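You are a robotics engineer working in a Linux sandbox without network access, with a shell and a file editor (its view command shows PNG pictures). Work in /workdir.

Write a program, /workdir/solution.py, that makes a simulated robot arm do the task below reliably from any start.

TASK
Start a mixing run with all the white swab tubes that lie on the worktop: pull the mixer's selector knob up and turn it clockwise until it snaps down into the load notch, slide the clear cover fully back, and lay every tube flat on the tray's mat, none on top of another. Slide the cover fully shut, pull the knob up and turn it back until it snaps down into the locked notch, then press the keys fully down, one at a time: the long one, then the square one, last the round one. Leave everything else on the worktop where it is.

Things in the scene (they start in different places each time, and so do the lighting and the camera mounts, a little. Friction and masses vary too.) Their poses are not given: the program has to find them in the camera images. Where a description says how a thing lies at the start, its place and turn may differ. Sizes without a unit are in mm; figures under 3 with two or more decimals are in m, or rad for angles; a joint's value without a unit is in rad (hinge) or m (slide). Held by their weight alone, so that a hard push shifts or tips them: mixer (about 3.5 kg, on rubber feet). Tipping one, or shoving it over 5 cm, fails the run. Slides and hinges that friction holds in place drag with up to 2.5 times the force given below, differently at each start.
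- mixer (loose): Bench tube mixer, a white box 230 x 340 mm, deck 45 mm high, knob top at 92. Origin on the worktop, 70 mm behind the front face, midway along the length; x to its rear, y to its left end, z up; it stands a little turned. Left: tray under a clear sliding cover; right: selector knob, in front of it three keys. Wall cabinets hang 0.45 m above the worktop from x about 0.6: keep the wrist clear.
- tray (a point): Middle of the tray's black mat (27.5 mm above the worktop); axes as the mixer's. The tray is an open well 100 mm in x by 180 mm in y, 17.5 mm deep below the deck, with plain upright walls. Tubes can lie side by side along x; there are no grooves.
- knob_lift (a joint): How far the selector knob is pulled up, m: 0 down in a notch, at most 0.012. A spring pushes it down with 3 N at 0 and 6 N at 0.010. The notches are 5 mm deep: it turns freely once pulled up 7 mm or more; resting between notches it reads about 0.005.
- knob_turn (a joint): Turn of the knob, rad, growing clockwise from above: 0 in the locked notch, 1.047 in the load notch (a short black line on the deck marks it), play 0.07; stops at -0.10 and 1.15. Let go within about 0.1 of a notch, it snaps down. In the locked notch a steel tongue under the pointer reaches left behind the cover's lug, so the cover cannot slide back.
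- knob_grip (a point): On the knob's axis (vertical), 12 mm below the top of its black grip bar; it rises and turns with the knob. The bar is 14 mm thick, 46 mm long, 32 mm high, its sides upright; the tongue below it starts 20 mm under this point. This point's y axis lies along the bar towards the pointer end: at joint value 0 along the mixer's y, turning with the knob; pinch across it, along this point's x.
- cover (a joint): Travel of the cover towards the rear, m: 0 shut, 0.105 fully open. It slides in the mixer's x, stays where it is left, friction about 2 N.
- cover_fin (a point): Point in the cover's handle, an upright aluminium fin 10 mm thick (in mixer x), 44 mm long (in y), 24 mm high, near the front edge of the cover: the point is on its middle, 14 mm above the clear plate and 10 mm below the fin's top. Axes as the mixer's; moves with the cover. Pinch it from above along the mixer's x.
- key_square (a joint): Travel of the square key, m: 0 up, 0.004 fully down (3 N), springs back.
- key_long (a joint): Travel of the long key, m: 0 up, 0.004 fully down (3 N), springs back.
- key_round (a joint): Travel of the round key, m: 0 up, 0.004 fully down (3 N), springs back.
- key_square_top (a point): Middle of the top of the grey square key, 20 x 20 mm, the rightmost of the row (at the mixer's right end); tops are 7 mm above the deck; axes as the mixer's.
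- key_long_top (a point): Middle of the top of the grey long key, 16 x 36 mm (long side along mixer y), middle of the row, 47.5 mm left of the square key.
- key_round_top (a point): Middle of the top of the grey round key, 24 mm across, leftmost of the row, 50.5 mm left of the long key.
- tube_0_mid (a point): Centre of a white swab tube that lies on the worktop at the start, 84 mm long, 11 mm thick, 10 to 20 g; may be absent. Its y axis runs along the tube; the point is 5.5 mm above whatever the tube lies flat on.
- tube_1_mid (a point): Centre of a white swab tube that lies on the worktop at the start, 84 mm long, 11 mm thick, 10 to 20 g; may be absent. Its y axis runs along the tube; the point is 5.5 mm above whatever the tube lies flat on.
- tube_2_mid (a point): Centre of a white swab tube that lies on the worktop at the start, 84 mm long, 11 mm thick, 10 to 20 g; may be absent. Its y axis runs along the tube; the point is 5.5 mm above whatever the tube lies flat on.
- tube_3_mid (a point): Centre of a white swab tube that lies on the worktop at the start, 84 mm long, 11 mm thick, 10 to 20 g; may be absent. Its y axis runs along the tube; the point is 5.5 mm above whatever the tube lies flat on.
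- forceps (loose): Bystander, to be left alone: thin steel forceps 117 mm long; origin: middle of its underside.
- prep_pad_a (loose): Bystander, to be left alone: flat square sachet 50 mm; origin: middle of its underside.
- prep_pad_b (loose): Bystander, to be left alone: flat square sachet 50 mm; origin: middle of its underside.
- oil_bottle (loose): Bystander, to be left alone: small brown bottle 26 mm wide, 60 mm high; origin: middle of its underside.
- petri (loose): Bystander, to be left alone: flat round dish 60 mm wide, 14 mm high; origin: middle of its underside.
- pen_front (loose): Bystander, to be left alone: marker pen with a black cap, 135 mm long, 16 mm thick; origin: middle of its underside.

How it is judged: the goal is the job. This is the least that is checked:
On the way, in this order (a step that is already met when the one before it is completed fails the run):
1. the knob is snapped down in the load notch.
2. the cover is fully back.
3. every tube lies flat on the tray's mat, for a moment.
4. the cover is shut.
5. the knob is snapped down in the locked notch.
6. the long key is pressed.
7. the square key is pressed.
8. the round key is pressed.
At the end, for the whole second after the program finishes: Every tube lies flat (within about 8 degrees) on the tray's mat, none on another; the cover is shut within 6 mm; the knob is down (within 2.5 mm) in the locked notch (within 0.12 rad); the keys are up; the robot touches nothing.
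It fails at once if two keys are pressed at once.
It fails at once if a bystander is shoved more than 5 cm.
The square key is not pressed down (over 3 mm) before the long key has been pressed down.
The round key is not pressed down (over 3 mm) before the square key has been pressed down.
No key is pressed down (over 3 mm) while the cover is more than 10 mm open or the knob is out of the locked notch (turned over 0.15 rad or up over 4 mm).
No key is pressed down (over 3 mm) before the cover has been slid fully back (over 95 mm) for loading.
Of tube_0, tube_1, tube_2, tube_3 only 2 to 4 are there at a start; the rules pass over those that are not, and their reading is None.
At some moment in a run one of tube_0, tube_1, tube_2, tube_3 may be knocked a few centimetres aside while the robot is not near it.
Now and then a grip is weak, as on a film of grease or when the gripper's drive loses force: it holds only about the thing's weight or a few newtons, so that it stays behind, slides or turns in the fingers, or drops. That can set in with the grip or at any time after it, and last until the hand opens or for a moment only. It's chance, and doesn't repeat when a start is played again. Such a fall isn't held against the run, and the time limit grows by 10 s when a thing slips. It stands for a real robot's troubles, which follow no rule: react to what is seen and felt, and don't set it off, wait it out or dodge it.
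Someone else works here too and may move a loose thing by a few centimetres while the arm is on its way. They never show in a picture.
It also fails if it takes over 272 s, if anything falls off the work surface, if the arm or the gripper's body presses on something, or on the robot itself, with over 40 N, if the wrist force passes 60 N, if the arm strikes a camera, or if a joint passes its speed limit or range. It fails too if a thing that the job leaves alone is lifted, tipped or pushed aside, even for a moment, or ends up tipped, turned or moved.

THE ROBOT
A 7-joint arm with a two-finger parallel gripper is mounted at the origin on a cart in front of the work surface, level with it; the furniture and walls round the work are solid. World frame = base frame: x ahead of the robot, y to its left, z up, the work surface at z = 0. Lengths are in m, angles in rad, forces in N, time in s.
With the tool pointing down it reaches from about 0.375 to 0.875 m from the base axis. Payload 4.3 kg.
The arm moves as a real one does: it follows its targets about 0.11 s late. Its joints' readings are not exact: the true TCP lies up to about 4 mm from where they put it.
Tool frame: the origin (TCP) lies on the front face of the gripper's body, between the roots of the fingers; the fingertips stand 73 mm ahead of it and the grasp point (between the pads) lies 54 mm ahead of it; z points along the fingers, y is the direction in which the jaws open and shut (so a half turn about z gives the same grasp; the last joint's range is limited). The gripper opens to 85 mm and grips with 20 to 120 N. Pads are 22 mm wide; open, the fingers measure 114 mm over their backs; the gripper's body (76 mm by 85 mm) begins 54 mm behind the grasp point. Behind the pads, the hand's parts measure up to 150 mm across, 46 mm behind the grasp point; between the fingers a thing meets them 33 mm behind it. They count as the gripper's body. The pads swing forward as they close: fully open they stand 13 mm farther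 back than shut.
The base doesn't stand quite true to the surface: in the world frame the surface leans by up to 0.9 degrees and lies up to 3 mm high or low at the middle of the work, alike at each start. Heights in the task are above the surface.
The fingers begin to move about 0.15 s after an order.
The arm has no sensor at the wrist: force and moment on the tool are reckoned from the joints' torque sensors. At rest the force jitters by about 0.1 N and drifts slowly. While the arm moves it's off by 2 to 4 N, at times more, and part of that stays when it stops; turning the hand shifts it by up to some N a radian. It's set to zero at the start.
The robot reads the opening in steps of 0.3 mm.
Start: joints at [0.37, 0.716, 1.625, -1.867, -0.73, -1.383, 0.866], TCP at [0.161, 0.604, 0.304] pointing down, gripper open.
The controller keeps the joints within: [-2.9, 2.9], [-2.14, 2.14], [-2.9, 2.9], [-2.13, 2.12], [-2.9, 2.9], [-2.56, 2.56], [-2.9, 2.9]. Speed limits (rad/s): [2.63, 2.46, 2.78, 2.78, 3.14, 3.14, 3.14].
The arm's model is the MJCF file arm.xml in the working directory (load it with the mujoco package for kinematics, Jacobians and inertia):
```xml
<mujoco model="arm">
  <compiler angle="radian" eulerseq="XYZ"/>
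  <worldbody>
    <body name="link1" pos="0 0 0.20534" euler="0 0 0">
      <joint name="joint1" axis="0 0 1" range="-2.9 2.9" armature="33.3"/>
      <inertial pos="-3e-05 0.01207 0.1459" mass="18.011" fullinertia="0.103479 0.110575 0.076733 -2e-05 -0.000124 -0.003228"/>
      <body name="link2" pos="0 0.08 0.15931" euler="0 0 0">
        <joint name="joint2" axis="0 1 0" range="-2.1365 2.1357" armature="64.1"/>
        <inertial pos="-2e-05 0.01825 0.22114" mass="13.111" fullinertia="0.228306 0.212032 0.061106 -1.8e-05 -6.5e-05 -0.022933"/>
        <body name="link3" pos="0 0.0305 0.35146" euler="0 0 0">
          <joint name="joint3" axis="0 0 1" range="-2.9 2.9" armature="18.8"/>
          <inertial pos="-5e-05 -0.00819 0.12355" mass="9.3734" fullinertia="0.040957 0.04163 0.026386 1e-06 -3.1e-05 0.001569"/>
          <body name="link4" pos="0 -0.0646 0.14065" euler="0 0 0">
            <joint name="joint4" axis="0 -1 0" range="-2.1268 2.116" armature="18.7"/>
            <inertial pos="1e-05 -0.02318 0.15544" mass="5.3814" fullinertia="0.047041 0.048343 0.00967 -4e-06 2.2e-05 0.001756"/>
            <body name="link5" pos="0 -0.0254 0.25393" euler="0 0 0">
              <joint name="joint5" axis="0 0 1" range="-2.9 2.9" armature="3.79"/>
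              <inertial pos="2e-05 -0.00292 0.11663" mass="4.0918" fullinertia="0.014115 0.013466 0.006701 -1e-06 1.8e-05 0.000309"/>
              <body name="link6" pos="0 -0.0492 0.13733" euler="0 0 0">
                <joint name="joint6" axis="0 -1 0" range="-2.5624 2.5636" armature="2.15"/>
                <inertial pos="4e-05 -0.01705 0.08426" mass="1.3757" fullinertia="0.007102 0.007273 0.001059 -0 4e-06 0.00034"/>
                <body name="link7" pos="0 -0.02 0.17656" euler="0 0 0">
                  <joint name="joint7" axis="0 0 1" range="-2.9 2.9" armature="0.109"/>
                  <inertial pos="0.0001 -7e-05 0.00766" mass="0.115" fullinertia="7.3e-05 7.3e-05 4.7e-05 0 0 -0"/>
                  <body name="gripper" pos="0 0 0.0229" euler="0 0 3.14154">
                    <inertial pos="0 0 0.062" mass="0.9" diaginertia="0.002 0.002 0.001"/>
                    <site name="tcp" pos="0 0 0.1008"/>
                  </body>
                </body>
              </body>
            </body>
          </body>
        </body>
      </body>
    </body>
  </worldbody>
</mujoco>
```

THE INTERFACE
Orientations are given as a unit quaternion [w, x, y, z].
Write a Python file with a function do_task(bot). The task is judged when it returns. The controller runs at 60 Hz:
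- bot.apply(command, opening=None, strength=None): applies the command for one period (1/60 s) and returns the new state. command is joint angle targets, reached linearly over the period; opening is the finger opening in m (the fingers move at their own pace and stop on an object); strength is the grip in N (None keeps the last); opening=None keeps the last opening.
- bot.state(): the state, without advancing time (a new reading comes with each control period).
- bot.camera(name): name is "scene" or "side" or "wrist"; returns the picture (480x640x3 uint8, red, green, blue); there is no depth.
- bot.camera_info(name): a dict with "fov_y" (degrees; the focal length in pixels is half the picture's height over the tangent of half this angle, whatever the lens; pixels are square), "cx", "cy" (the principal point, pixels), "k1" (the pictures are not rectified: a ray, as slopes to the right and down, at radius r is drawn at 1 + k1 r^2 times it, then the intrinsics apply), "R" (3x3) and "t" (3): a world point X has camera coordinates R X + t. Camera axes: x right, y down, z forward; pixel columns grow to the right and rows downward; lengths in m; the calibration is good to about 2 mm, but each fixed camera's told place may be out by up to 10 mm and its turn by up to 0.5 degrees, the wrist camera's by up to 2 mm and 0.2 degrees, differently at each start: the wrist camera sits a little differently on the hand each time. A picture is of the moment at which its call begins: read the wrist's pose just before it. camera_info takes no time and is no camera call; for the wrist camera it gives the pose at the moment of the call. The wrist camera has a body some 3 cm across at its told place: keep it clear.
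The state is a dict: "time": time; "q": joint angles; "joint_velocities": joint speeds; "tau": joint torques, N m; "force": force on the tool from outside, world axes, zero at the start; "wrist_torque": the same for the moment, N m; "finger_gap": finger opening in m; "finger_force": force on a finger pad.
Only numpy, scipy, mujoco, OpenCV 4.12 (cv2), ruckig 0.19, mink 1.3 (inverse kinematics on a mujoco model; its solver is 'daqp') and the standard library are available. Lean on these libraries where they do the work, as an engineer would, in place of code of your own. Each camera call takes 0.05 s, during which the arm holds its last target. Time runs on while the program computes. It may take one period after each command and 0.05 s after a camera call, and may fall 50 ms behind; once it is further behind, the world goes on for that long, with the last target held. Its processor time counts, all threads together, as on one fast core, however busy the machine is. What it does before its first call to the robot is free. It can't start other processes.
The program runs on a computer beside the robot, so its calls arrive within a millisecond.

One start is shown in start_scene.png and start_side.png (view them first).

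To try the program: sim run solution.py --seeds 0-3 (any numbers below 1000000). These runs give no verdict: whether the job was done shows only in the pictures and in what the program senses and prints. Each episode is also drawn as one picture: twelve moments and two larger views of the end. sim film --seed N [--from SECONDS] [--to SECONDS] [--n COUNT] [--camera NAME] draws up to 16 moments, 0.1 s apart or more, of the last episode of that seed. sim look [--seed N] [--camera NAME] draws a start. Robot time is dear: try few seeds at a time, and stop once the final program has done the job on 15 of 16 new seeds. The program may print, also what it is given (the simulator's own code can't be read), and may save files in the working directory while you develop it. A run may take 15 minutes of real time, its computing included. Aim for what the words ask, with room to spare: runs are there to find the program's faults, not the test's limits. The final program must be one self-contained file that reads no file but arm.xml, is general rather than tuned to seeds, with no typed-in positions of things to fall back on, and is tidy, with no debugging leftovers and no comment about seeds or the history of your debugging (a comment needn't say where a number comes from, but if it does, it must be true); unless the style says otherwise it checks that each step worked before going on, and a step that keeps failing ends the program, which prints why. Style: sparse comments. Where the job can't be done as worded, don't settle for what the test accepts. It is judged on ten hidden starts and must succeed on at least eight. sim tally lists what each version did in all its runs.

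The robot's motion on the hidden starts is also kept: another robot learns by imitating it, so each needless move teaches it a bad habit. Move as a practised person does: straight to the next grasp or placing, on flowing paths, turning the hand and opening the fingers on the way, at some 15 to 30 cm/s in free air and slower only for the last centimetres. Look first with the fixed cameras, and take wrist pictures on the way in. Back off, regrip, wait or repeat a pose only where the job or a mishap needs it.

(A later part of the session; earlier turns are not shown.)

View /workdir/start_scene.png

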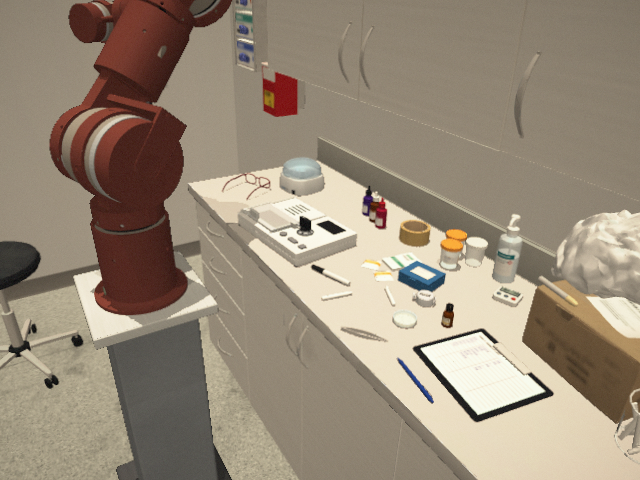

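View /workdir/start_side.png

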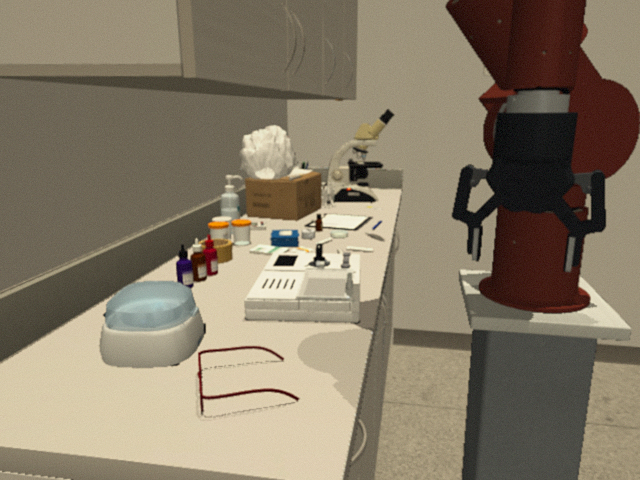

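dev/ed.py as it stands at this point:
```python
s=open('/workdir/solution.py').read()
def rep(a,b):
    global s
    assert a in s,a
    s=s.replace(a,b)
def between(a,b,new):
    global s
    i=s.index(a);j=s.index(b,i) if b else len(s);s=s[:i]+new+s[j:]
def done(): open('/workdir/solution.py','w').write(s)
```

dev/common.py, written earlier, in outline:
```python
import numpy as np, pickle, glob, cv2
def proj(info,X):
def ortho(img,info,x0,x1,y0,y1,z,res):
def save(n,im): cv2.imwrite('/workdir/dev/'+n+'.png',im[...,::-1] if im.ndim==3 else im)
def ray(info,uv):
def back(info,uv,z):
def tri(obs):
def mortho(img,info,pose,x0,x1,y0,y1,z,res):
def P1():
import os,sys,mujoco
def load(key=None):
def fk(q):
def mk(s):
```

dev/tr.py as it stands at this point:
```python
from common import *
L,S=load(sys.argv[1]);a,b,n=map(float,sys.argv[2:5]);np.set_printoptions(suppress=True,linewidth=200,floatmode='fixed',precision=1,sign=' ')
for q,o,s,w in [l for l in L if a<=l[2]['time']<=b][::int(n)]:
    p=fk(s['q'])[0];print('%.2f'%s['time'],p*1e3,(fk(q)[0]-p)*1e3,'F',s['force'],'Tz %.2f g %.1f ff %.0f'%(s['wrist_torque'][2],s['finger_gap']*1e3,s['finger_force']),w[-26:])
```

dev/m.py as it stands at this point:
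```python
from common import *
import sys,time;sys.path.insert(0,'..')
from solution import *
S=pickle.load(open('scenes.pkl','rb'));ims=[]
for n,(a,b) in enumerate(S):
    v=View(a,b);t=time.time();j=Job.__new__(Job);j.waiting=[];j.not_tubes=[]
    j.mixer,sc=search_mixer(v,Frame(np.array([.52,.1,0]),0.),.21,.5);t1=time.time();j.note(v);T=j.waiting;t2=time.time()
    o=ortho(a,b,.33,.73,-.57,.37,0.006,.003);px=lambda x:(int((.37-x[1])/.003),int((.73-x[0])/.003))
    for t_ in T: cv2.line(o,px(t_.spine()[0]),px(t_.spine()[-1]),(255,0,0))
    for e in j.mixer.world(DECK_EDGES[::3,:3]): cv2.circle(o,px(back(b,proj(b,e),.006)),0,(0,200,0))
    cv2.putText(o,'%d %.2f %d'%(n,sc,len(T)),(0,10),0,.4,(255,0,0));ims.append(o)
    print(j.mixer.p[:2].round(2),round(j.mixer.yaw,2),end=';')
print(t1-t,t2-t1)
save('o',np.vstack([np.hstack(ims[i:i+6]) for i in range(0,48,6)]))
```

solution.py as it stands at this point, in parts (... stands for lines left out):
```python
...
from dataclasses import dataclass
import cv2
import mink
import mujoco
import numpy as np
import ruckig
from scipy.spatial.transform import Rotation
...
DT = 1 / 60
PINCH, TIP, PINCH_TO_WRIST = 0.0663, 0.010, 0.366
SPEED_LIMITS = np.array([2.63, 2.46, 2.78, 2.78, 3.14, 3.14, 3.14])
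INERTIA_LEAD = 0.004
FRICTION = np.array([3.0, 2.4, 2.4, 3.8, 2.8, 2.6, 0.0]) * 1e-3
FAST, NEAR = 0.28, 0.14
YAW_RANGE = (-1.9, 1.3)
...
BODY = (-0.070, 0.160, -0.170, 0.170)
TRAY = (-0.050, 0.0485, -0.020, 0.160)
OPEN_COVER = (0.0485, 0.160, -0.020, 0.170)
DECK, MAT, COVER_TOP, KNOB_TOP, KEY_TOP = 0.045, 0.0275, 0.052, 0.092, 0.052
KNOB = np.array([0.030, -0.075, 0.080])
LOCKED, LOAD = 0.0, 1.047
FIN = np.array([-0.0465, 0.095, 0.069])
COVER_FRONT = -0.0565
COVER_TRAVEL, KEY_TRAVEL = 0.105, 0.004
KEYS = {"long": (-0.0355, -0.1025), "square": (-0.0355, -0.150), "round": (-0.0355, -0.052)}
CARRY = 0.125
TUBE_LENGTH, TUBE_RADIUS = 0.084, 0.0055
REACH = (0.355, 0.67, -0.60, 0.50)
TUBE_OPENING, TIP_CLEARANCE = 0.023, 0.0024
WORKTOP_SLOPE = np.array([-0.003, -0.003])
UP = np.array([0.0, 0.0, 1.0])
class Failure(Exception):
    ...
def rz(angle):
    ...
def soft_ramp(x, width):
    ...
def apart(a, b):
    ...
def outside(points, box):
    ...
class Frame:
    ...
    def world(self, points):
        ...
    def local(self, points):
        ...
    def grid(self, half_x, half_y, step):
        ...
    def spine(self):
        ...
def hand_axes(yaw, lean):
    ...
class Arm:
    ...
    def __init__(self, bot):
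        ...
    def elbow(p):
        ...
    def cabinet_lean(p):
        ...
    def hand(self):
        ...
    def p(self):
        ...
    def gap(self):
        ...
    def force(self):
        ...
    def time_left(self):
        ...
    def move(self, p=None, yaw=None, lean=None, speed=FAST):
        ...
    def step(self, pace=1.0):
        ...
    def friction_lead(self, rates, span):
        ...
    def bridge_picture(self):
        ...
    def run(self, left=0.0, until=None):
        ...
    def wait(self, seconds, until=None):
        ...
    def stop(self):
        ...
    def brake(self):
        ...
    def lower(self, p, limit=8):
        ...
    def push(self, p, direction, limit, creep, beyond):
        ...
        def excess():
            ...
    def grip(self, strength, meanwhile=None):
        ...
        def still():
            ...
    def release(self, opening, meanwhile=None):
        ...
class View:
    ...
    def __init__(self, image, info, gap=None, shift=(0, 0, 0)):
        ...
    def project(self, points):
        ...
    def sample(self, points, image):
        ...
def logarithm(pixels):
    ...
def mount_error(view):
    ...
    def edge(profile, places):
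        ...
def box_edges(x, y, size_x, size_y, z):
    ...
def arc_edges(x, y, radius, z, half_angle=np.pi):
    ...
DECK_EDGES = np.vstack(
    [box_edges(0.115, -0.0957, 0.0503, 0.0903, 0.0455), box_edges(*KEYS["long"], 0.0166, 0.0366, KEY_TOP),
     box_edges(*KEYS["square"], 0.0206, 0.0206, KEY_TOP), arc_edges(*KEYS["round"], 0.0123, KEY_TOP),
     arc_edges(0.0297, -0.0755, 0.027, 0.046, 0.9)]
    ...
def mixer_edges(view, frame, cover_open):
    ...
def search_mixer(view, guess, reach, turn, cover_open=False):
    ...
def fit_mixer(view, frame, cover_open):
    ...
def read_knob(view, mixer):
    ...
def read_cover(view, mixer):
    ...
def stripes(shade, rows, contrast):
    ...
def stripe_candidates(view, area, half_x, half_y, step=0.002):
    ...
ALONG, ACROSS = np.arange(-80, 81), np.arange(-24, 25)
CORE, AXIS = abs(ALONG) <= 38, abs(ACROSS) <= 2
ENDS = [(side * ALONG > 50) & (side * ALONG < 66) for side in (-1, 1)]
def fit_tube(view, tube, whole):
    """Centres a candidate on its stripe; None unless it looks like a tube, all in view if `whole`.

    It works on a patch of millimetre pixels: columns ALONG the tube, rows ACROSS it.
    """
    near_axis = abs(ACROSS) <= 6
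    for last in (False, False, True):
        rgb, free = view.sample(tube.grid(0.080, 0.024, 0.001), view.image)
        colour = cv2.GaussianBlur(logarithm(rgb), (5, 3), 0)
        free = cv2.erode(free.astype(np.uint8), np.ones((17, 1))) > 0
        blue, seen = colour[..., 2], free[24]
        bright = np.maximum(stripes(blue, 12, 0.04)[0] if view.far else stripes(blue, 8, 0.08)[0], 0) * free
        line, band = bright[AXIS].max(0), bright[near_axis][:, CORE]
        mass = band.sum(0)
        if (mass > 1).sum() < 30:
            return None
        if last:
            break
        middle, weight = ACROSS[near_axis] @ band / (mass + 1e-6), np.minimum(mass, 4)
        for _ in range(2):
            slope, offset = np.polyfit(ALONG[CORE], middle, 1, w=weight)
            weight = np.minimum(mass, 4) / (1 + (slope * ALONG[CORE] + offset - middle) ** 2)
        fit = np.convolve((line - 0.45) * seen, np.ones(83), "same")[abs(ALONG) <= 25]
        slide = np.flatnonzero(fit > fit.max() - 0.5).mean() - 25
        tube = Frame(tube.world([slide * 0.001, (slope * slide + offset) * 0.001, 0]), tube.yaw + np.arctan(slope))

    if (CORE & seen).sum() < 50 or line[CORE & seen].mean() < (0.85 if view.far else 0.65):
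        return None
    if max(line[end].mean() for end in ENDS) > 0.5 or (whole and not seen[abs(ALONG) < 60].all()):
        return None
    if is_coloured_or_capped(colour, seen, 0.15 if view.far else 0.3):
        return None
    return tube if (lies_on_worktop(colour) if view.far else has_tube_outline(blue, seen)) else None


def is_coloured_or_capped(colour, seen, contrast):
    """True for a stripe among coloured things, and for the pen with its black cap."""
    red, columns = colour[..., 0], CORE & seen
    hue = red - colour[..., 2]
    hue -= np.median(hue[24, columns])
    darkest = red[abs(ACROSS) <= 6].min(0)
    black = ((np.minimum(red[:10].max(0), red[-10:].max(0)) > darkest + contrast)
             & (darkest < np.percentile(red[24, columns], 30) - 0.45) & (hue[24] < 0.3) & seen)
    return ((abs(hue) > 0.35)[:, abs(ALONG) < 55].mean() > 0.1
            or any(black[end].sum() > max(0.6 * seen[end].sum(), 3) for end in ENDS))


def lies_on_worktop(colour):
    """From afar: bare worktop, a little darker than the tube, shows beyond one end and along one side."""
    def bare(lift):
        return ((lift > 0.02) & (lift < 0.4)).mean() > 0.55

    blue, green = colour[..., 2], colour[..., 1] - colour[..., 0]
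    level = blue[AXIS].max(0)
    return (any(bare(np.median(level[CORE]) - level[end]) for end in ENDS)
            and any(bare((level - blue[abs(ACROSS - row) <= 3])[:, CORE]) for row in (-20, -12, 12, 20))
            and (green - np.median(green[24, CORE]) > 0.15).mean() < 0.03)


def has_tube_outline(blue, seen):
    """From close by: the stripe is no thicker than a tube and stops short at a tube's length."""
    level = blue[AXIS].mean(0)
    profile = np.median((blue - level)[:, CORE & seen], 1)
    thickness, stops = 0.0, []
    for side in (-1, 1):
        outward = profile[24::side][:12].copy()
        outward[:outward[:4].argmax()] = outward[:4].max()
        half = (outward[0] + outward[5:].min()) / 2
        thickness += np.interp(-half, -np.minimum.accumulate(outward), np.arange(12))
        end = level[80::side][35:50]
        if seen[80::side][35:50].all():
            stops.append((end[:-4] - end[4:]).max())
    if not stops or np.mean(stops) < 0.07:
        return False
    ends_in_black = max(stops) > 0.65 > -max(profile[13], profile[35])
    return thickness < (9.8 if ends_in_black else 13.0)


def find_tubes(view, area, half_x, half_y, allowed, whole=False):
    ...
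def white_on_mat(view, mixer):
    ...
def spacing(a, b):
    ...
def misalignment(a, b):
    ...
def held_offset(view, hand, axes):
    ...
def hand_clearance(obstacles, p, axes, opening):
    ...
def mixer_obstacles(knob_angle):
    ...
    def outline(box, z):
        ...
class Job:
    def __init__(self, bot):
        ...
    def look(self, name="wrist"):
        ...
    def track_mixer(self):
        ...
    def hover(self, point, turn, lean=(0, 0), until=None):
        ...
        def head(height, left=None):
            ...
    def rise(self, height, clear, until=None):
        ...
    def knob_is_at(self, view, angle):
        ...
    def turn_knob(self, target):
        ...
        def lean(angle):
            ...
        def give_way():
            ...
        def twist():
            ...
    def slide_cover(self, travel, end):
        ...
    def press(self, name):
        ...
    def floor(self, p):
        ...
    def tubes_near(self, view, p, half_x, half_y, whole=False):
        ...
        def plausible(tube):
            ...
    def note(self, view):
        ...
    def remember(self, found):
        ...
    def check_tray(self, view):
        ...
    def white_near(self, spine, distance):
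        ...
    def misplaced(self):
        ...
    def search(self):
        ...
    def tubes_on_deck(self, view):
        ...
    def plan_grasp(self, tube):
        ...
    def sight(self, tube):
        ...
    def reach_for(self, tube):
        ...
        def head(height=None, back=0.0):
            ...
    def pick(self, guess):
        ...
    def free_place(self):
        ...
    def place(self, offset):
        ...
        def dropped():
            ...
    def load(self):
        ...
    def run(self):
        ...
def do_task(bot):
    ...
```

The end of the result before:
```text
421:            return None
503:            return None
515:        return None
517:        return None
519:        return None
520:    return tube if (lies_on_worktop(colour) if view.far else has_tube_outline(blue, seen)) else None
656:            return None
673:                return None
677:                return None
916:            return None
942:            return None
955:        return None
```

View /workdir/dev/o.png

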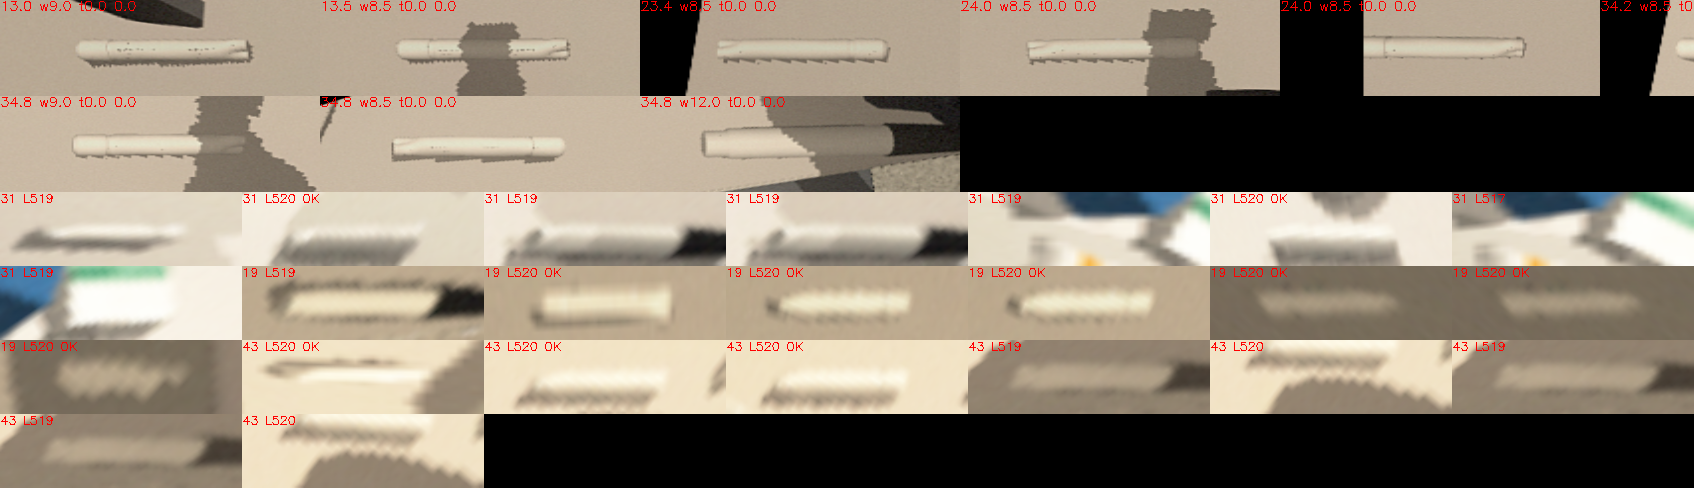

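```bash
cd /workdir/dev && python - <<'E'
from ed import *
rep("""            or any(black[end].sum() > max(0.6 * seen[end].sum(), 3) for end in ENDS))""","""            or any(black[cap].sum() > max(0.6 * seen[cap].sum(), 3) for cap in (ALONG < -52, ALONG > 52)))""");done()
E
python m.py >/dev/null; cat > th.py <<'E'
from common import *
import solution as X,sys
R=[]
def tr(f,e,a):
    if f.f_code.co_name=='has_tube_outline':
        def loc(f,e,a):
            if e=='return' and a: l=f.f_locals;R.append((round(float(l['thickness']),1),round(float(-max(l['profile'][13],l['profile'][35])),2),round(float(max(l['stops'])),2)))
            return loc
        return loc
for key in sys.argv[1:]:
  L,S=load(key)
  for s in S[2:]:
    if s['cam']!='wrist' or 'pick' not in s['where'] or s['s']['time']>45 and key=='o4804404':continue
    j=X.Job.__new__(X.Job);j.mixer=X.Frame(*s['mixer']);v=mk(s);sys.settrace(tr);j.tubes_near(v,np.r_[v.eye[:2],j.mixer.p[2]+.0055],.2,.22);sys.settrace(None)
print(sorted(set(R)))
E
python th.py 1 o4702155 o4804404 o4898421
```

View /workdir/dev/o.png

```text
[(6.7, 0.16, 0.19), (6.8, 0.14, 0.32), (6.8, 0.16, 0.19), (6.8, 0.16, 0.32), (6.8, 0.16, 0.37), (6.8, 0.16, 0.39), (6.9, 0.15, 0.14), (6.9, 0.15, 0.15), (6.9, 0.16, 0.36), (6.9, 0.16, 0.39), (6.9, 0.16, 0.4), (6.9, 0.17, 0.21), (7.0, 0.16, 0.17), (7.1, 0.15, 0.38), (7.1, 0.16, 0.17), (7.2, 0.11, 0.35), (7.2, 0.14, 0.31), (7.2, 0.16, 0.23), (7.3, 0.11, 0.36), (7.3, 0.16, 0.14), (7.4, 0.14, 0.18), (7.7, 0.16, 0.2), (7.8, 0.12, 0.09), (7.9, 0.16, 0.33), (9.0, 0.11, 0.15), (9.0, 0.12, 0.15), (9.1, 0.05, 0.16), (9.2, -0.3, 0.15), (9.2, -0.29, 0.15), (9.4, 0.17, 0.25), (9.5, 0.19, 0.2), (9.6, 0.19, 0.17), (9.6, 0.19, 0.18), (9.6, 0.2, 0.18), (9.7, 0.19, 0.17), (9.7, 0.19, 0.18), (9.7, 0.2, 0.17), (9.7, 0.2, 0.18), (9.7, 0.2, 0.23), (9.8, 0.19, 0.17), (9.8, 0.2, 0.17), (9.8, 0.2, 0.19), (9.8, 0.2, 0.22), (9.9, 0.19, 0.16), (10.2, 0.14, 0.35), (10.3, 0.19, 0.17), (10.4, 0.19, 0.17), (10.7, 0.17,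 0.25)]
```

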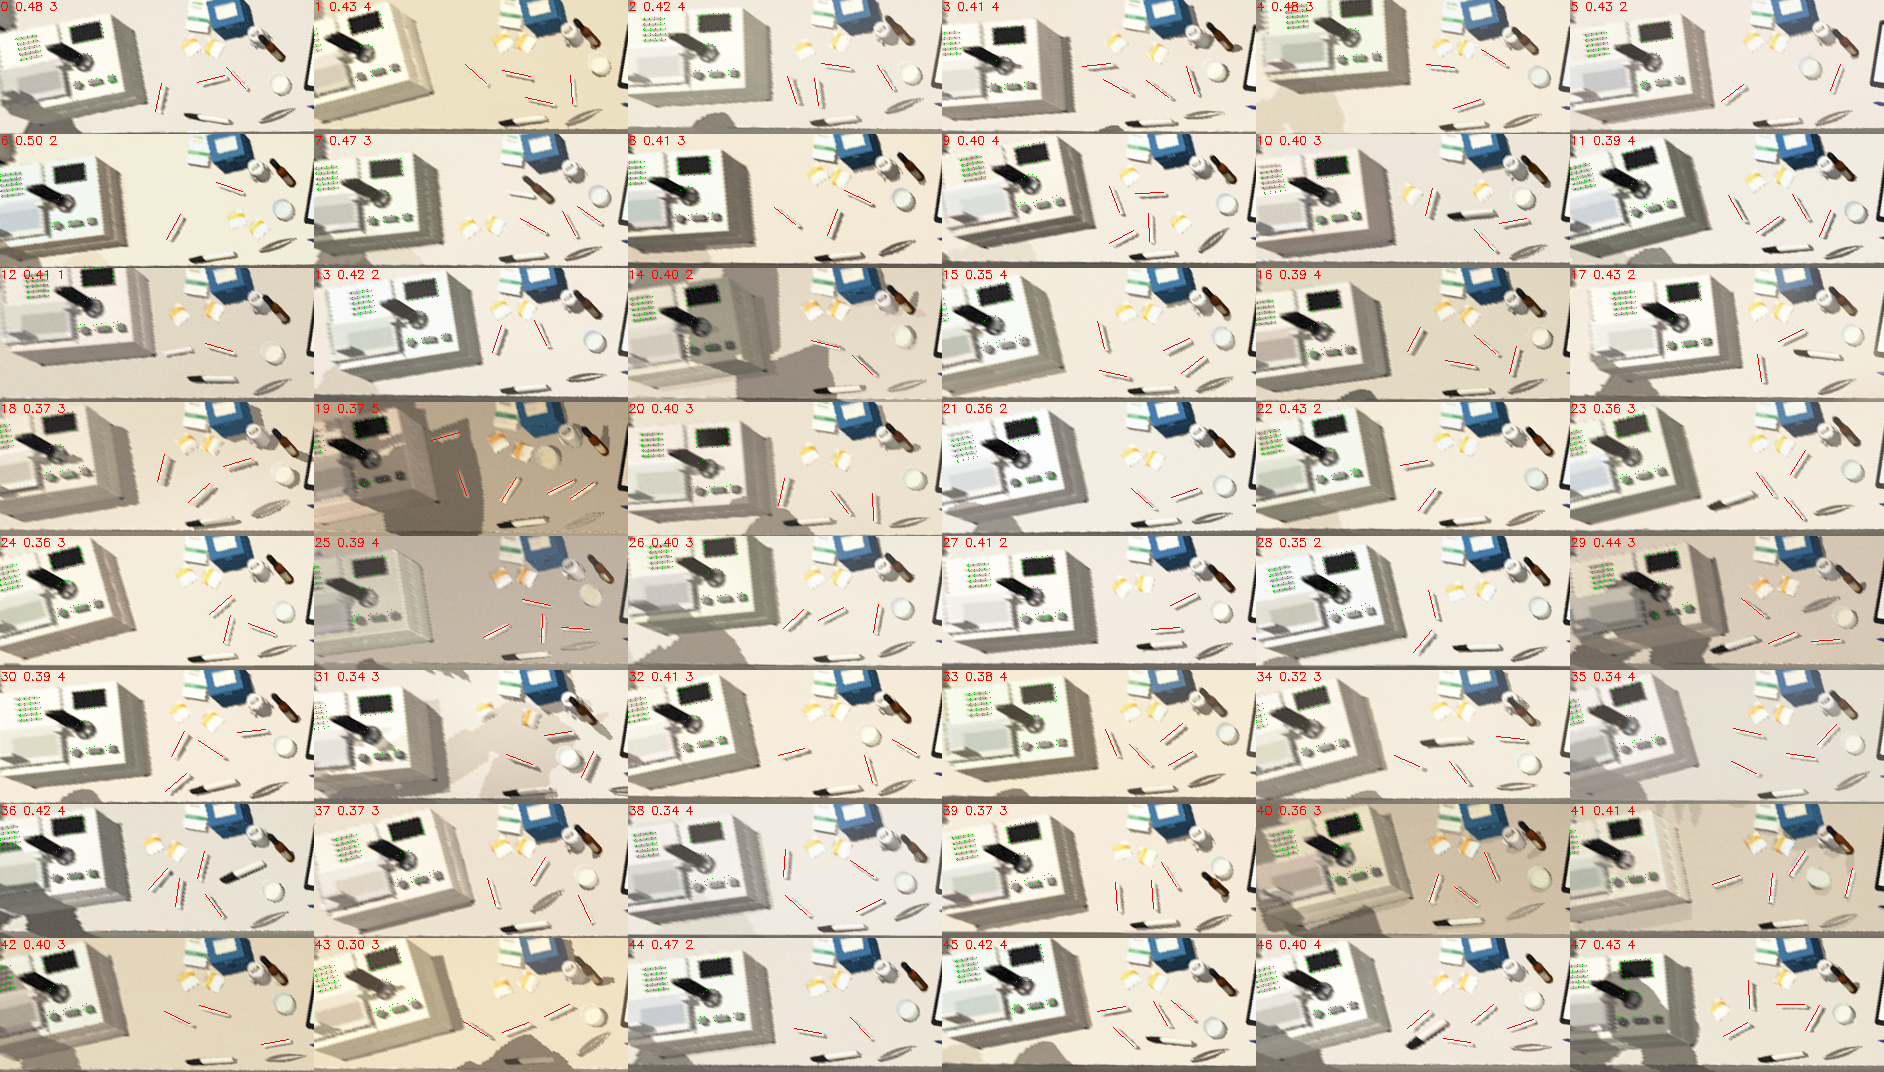

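```bash
cd /workdir/dev && python - <<'E'
from ed import *
between("    return ((abs(hue) > 0.35)","def lies_on_worktop","""    caps = [(end, end | (side * ALONG > 50)) for side, end in zip((-1, 1), ENDS)]
    return ((abs(hue) > 0.35)[:, abs(ALONG) < 55].mean() > 0.1
            or any(all(black[part].sum() > max(0.6 * seen[part].sum(), 3) for part in cap) for cap in caps))


""")
rep("caps = [(end, end | (side * ALONG > 50)) for","caps = [(end, side * ALONG > 50) for")
rep("        free = cv2.erode(free.astype(np.uint8), np.ones((17, 1))) > 0\n","        axis_seen, free = free[AXIS].all(0), cv2.erode(free.astype(np.uint8), np.ones((17, 1))) > 0\n")
rep("has_tube_outline(blue, seen)) else","has_tube_outline(blue, axis_seen)) else")
rep("""    ends_in_black = max(stops) > 0.65 > -max(profile[13], profile[35])
    return thickness < (9.8 if ends_in_black else 13.0)""","""    on_mat = max(profile[13], profile[35]) < -0.6
    return thickness < (13.5 if on_mat else 9.0 if max(stops) > 0.65 else 11.8)""")
done()
E
python m.py >/dev/null; python th.py 1 o4702155 o4804404 o4898421 | tr ')' '\n' | tail -8;  python - <<'E'
from common import *
from solution import *
S=pickle.load(open('scenes.pkl','rb'));o=[]
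for a,b in S:
    v=View(a,b);j=Job.__new__(Job);j.waiting=[];j.not_tubes=[];j.mixer,sc=search_mixer(v,Frame(np.array([.52,.1,0]),0.),.21,.5);j.note(v);o.append(len(j.waiting))
print(np.reshape(o,(8,6)))
E
./go 1,4
```

```text
, (9.8, 0.19, 0.17
, (9.8, 0.2, 0.17
, (9.8, 0.2, 0.19
, (9.8, 0.2, 0.22
, (9.9, 0.19, 0.16
, (10.4, 0.19, 0.17
, (10.7, 0.17, 0.25
]
[[3 4 4 4 3 2]
 [2 4 3 4 3 4]
 [2 2 2 4 4 2]
 [3 5 3 2 2 3]
 [3 4 3 2 2 3]
 [4 3 3 4 3 4]
 [4 3 4 3 3 4]
 [3 3 2 4 4 4]]
seed 1: ran (64.11 s, 0.26 s of it while the program computed)
  peaks (forces smoothed over 0.04 s; joint_speed as a share of its limit): {'wrist_N': 25.35, 'joint_speed': 0.47}; upsets: ['tube_2 knocked at 40.0 s']
  printed:
    log 4898421
    6.8 turn_knob ([0.4792, 0.1943, 0.0003], [[0.43, -0.31], [0.51, -0.24], [0.46, -0.4], [0.51, -0.12]])
    11.3 slide_cover ([0.478, 0.1947, 0.0004], [[0.43, -0.31], [0.51, -0.24], [0.46, -0.4], [0.51, -0.12]])
    18.9 check_tray (1, [[-0.001, 0.129, 0.01]], 264, [[0.43, -0.31], [0.51, -0.24], [0.46, -0.4]])
    27.2 check_tray (2, [[-0.003, 0.076, -0.0], [0.003, 0.129, -0.01]], 443, [[0.43, -0.31], [0.46, -0.4]])
    35.6 check_tray (3, [[-0.001, 0.044, -0.0], [0.0, 0.13, -0.0], [0.001, 0.077, -0.01]], 599, [[0.46, -0.4]])
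    44.6 check_tray (4, [[-0.001, 0.016, -0.01], [-0.001, 0.13, -0.0]], 898, [])
    49.6 slide_cover ([0.4782, 0.1948, 0.0005], [])
    54.6 turn_knob ([0.4782, 0.194, 0.0002], [])
    mixer [ 0.478  0.193 -0.   ] 0.26
seed 4: ran (63.79 s, 0.26 s of it while the program computed)
  peaks (forces smoothed over 0.04 s; joint_speed as a share of its limit): {'wrist_N': 26.11, 'joint_speed': 0.74}
  printed:
    log 4804404
    7.2 turn_knob ([0.5522, 0.0842, 0.0005], [[0.53, -0.18], [0.56, -0.34], [0.42, -0.26]])
    11.7 slide_cover ([0.5525, 0.0857, 0.0], [[0.53, -0.18], [0.56, -0.34], [0.42, -0.26]])
    20.0 check_tray (1, [[0.002, 0.13, 0.01]], 207, [[0.42, -0.26], [0.56, -0.34]])
    27.9 check_tray (2, [[0.003, 0.101, 0.0]], 348, [[0.56, -0.34]])
    36.0 check_tray (3, [[0.001, 0.069, -0.0], [0.006, 0.131, -0.0], [0.011, 0.101, 0.0]], 538, [])
    40.4 check_tray (2, [[0.001, 0.101, 0.0]], 459, [])
    45.8 the cover is not at its stop; trying again
    48.6 slide_cover ([0.5533, 0.0849, -0.0003], [])
    53.7 turn_knob ([0.5551, 0.0846, 0.0005], [])
    mixer [0.554 0.085 0.001] 0.07
seed 1 drawn, picture: /workdir/pics/film_22_1.png
seed 4 drawn, picture: /workdir/pics/film_22_4.png
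2 run
```

View /workdir/pics/film_22_1.png

```bash
cd /workdir/dev && cat > ty.py <<'E'
from common import *
import solution as X
T=[]
for key in sys.argv[1:]:
  L,S=load(key)
  for s in S[2:]:
    w=s['where']
    if s['cam']!='wrist' or not (w.endswith('place/track_mixer') or 'search' in w or w=='slide_cover/track_mixer'):continue
    j=X.Job.__new__(X.Job);j.mixer=X.Frame(*s['mixer']);v=mk(s);j.mixer=X.fit_mixer(v,j.mixer,s['open']) or j.mixer;n=j.check_tray(v)
    im=s['img'].copy()
    for u,r in zip(*v.project(j.mixer.world(j.white))):cv2.circle(im,(int(u),int(r)),1,(0,200,0),-1)
    for t in j.in_tray:
        u,r=v.project(t.spine());cv2.line(im,(int(u[0]),int(r[0])),(int(u[-1]),int(r[-1])),(255,0,0),2)
    im=cv2.resize(im,(480,360),interpolation=cv2.INTER_AREA);cv2.putText(im,'%s %.1f n%d %s'%(key,s['s']['time'],n,X.read_cover(v,j.mixer)),(2,355),0,.5,(255,255,0));T.append(im)
T+=[T[0]*0]*(-len(T)%4);save('o',np.vstack([np.hstack(T[i:i+4]) for i in range(0,len(T),4)]))
E
python ty.py 4898421 4804404; python tr.py 4804404 42 46 5
```

View /workdir/dev/o.png

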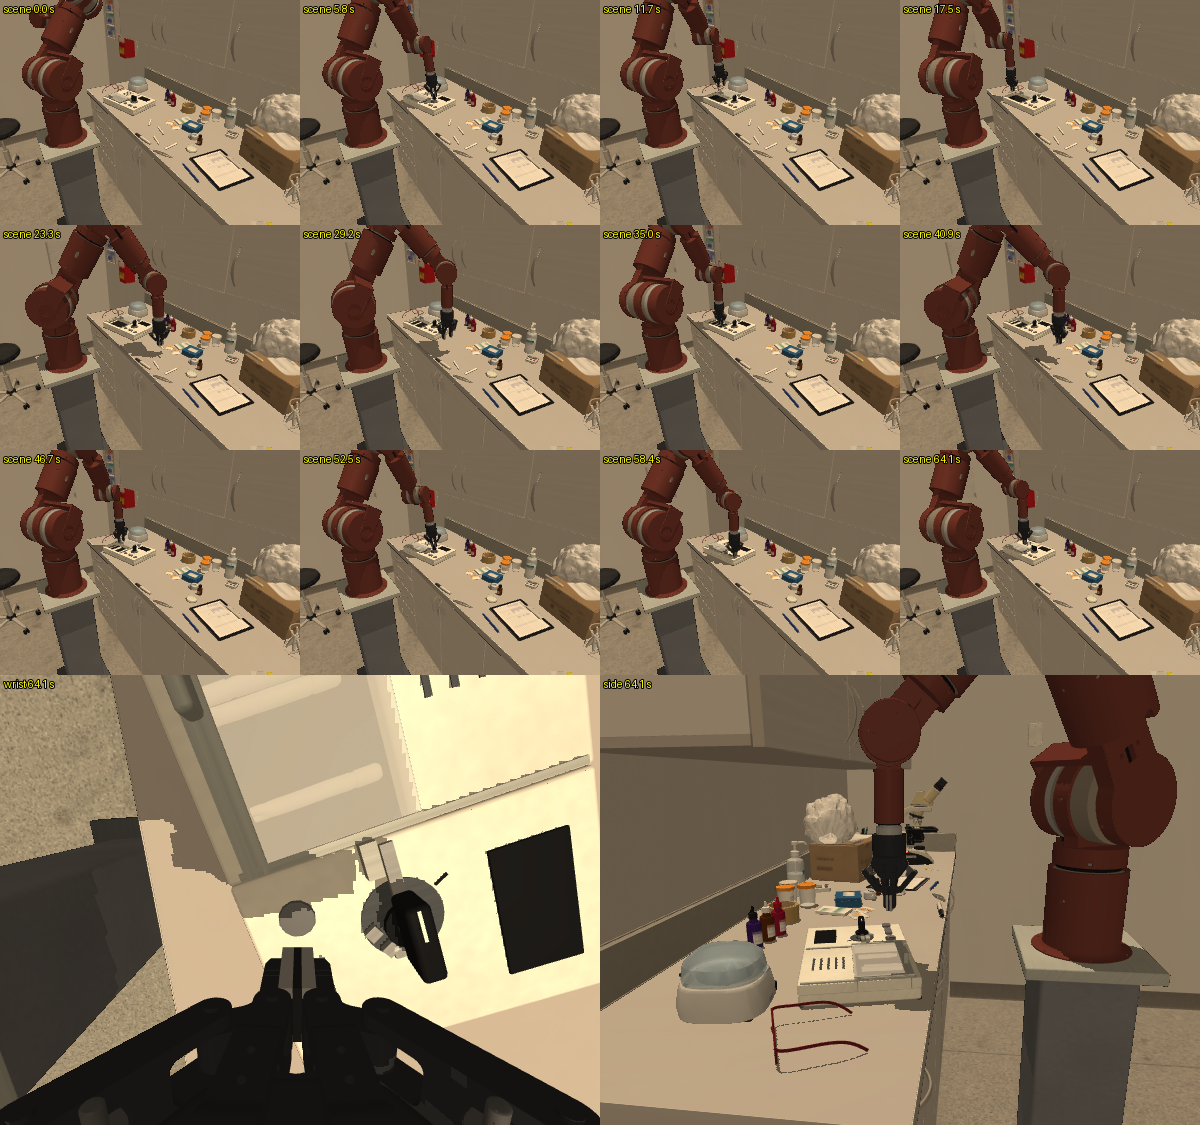

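```text
42.01 [ 605.2  184.3  117.9] [-1.8  0.1 -8.2] F [-0.3  0.3  1.6] Tz 0.01 g 34.1 ff 0 slide_cover/lower
42.09 [ 606.4  186.3  113.9] [ -2.5  -1.4 -10.8] F [-0.1  0.4  2.6] Tz 0.02 g 34.1 ff 0 slide_cover/lower
42.17 [ 606.1  187.3  107.0] [ -1.3  -4.8 -10.9] F [ 1.2  0.2  2.4] Tz 0.03 g 34.1 ff 0 slide_cover/lower
42.26 [ 605.1  185.6   98.2] [ -0.6  -0.4 -10.2] F [ 2.1  0.8  2.2] Tz 0.16 g 34.1 ff 0 slide_cover/lower
42.34 [ 604.3  183.8   89.0] [-0.0  0.1 -8.3] F [ 1.8 -0.0  2.4] Tz 0.08 g 34.1 ff 0 slide_cover/lower
42.42 [ 603.9  182.4   80.4] [ 3.4  3.2 -4.1] F [ 1.8  0.3  1.7] Tz 0.10 g 34.1 ff 0 slide_cover/lower
42.51 [ 602.3  182.6   73.1] [ 3.8  2.7 -0.8] F [ 2.6 -0.3  1.0] Tz 0.11 g 34.1 ff 0 slide_cover/lower
42.59 [ 601.6  183.1   68.7] [ 1.7  1.2  0.2] F [ 2.3 -0.5  1.6] Tz 0.07 g 34.1 ff 0 slide_cover/lower
42.67 [ 602.0  184.3   67.4] [ 1.3 -0.1  1.1] F [ 2.0 -1.1  1.2] Tz 0.00 g 34.1 ff 0 slide_cover/wait
42.76 [ 603.1  185.0   67.8] [ 0.8 -0.7  0.9] F [ 2.7 -0.9  0.6] Tz 0.04 g 32.5 ff 0 slide_cover/wait
42.84 [ 603.2  185.0   67.9] [ 1.0 -0.6  1.0] F [ 2.6 -0.8  0.6] Tz 0.04 g 20.6 ff 0 slide_cover/wait
42.92 [ 603.2  185.0   67.9] [-0.2 -1.0  2.1] F [ 2.4 -0.9  0.5] Tz 0.03 g 18.0 ff 0 slide_cover/push
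43.01 [ 603.6  184.6   68.7] [-3.1 -0.3  1.3] F [ 2.7 -0.7 -0.4] Tz 0.09 g 18.0 ff 0 slide_cover/push
43.09 [ 603.9  184.3   70.3] [-7.2 -0.2 -0.2] F [ 1.3  0.2 -2.8] Tz 0.13 g 18.0 ff 1 slide_cover/push
43.17 [ 601.5  183.8   71.2] [-11.6  -0.1  -1.3] F [ 4.1 -0.3 -1.1] Tz 0.13 g 18.0 ff 0 slide_cover/push
43.26 [ 595.8  183.0   71.5] [-15.6  -0.2  -3.4] F [ 6.3  2.5 -3.2] Tz 0.30 g 18.0 ff 1 slide_cover/push
43.34 [ 587.8  181.9   72.2] [-18.0   0.2  -4.3] F [ 6.0  3.2 -3.7] Tz 0.33 g 18.0 ff 1 slide_cover/push
43.42 [ 577.8  180.5   72.9] [-19.6   0.7  -4.9] F [ 5.9  2.6 -2.0] Tz 0.29 g 18.0 ff 1 slide_cover/push
43.51 [ 566.4  179.5   73.2] [-19.8   0.7  -5.2] F [ 7.1  1.1 -2.7] Tz 0.24 g 18.0 ff 1 slide_cover/push
43.59 [ 554.2  178.9   73.2] [-19.4   0.5  -5.2] F [ 7.6 -2.2 -0.2] Tz 0.03 g 18.0 ff 2 slide_cover/push
43.67 [ 542.2  178.6   72.9] [-17.7  -0.0  -5.0] F [ 5.7 -2.5  3.0] Tz -0.04 g 18.0 ff 2 slide_cover/push
43.76 [ 531.2  178.6   72.7] [-15.8  -0.7  -4.7] F [ 6.0 -3.5  2.1] Tz -0.12 g 18.0 ff 2 slide_cover/push
43.84 [ 521.8  178.6   72.4] [-13.2  -1.2  -4.5] F [ 7.1 -3.9  2.3] Tz -0.06 g 18.0 ff 2 slide_cover/push
43.92 [ 514.4  178.5   72.3] [-9.7 -1.3 -4.3] F [ 7.0 -3.1  2.4] Tz -0.02 g 18.0 ff 2 slide_cover/push
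44.01 [ 509.8  178.3   72.3] [-6.6 -0.7 -3.2] F [ 7.8 -2.8  0.6] Tz 0.05 g 18.0 ff 2 slide_cover/push
44.09 [ 507.4  178.3   72.5] [-5.6 -0.9 -3.4] F [ 7.7 -2.1 -1.8] Tz 0.08 g 18.0 ff 1 slide_cover/push
44.17 [ 505.9  178.5   72.4] [-4.8 -1.1 -3.3] F [ 7.6 -2.7  0.2] Tz 0.03 g 18.0 ff 2 slide_cover/push
44.26 [ 505.0  178.6   72.2] [-5.2 -1.3 -3.1] F [ 7.6 -2.5  2.1] Tz 0.03 g 18.0 ff 2 slide_cover/push
44.34 [ 503.4  178.4   71.5] [-4.7 -1.2 -2.4] F [ 6.2  2.3  5.2] Tz 0.32 g 18.0 ff 2 slide_cover/push
44.42 [ 501.6  178.1   70.8] [-4.0 -1.0 -1.8] F [ 6.4  3.0  4.4] Tz 0.38 g 18.0 ff 2 slide_cover/push
44.51 [ 500.3  177.9   70.7] [-3.9 -0.9 -1.6] F [ 6.2  3.1  5.4] Tz 0.38 g 18.0 ff 2 slide_cover/push
44.59 [ 499.1  177.9   70.7] [-3.9 -0.9 -1.6] F [ 6.4  2.5  5.8] Tz 0.32 g 18.0 ff 2 slide_cover/push
44.67 [ 498.0  177.8   70.7] [-4.0 -0.9 -1.7] F [ 6.8  2.1  4.6] Tz 0.30 g 18.0 ff 2 slide_cover/push
44.76 [ 496.9  177.7   70.7] [-3.6 -0.9 -1.7] F [ 6.5  1.3  4.3] Tz 0.27 g 18.0 ff 2 slide_cover/push
44.84 [ 495.9  177.7   70.6] [-3.2 -0.9 -1.6] F [ 6.4  1.5  6.0] Tz 0.25 g 18.0 ff 2 slide_cover/push
44.92 [ 495.3  177.7   70.5] [-3.0 -0.9 -1.5] F [ 6.0  1.0  6.0] Tz 0.20 g 18.0 ff 2 slide_cover/push/wait
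45.01 [ 494.7  177.6   70.4] [-2.4 -0.9 -1.4] F [ 6.8  1.7  6.3] Tz 0.25 g 18.0 ff 3 slide_cover/push/wait
45.09 [ 494.5  177.6   70.4] [-2.3 -0.8 -1.3] F [ 9.7  3.0  7.5] Tz 0.34 g 18.0 ff 4 slide_cover/push/wait
45.17 [ 494.5  177.6   70.4] [-2.3 -0.8 -1.3] F [ 9.8  2.8  7.4] Tz 0.31 g 18.0 ff 4 slide_cover/release/wait
45.26 [ 494.4  177.5   70.3] [-2.1 -0.7 -1.3] F [ 2.6  1.4 -0.2] Tz 0.25 g 19.3 ff 0 slide_cover/release/wait
45.34 [ 494.0  177.2   70.1] [-1.7 -0.5 -0.4] F [ 3.2  1.3 -0.5] Tz 0.25 g 31.2 ff 0 slide_cover/rise
45.42 [ 493.5  176.9   69.9] [-1.2 -0.1  1.9] F [ 3.0  1.5 -0.5] Tz 0.24 g 34.1 ff 0 slide_cover/rise
45.51 [ 492.7  176.6   69.9] [-0.4  0.2  6.6] F [ 3.5  1.3 -0.6] Tz 0.24 g 34.1 ff 0 slide_cover/rise
45.59 [ 491.1  176.1   72.3] [  1.2   0.7  11.0] F [ 2.5  1.9 -1.8] Tz 0.26 g 34.1 ff 0 slide_cover/rise
45.67 [ 490.9  176.1   78.8] [  1.5   0.7  13.7] F [ 1.4  0.5 -1.7] Tz 0.12 g 34.1 ff 0 slide_cover/rise
45.76 [ 491.7  176.3   89.2] [  0.9   0.3  16.3] F [ 1.9  0.9 -2.1] Tz 0.15 g 34.1 ff 0 track_mixer/bridge_picture
45.89 [ 493.5  176.1  108.8] [ 1.0  0.6  5.2] F [ 1.0 -0.6 -0.5] Tz -0.00 g 34.1 ff 0 slide_cover/hover/head
45.98 [ 495.3  177.0  117.7] [ 1.1 -0.3  0.0] F [ 0.2  0.4 -1.3] Tz 0.05 g 34.1 ff 0 track_mixer/bridge_picture
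```

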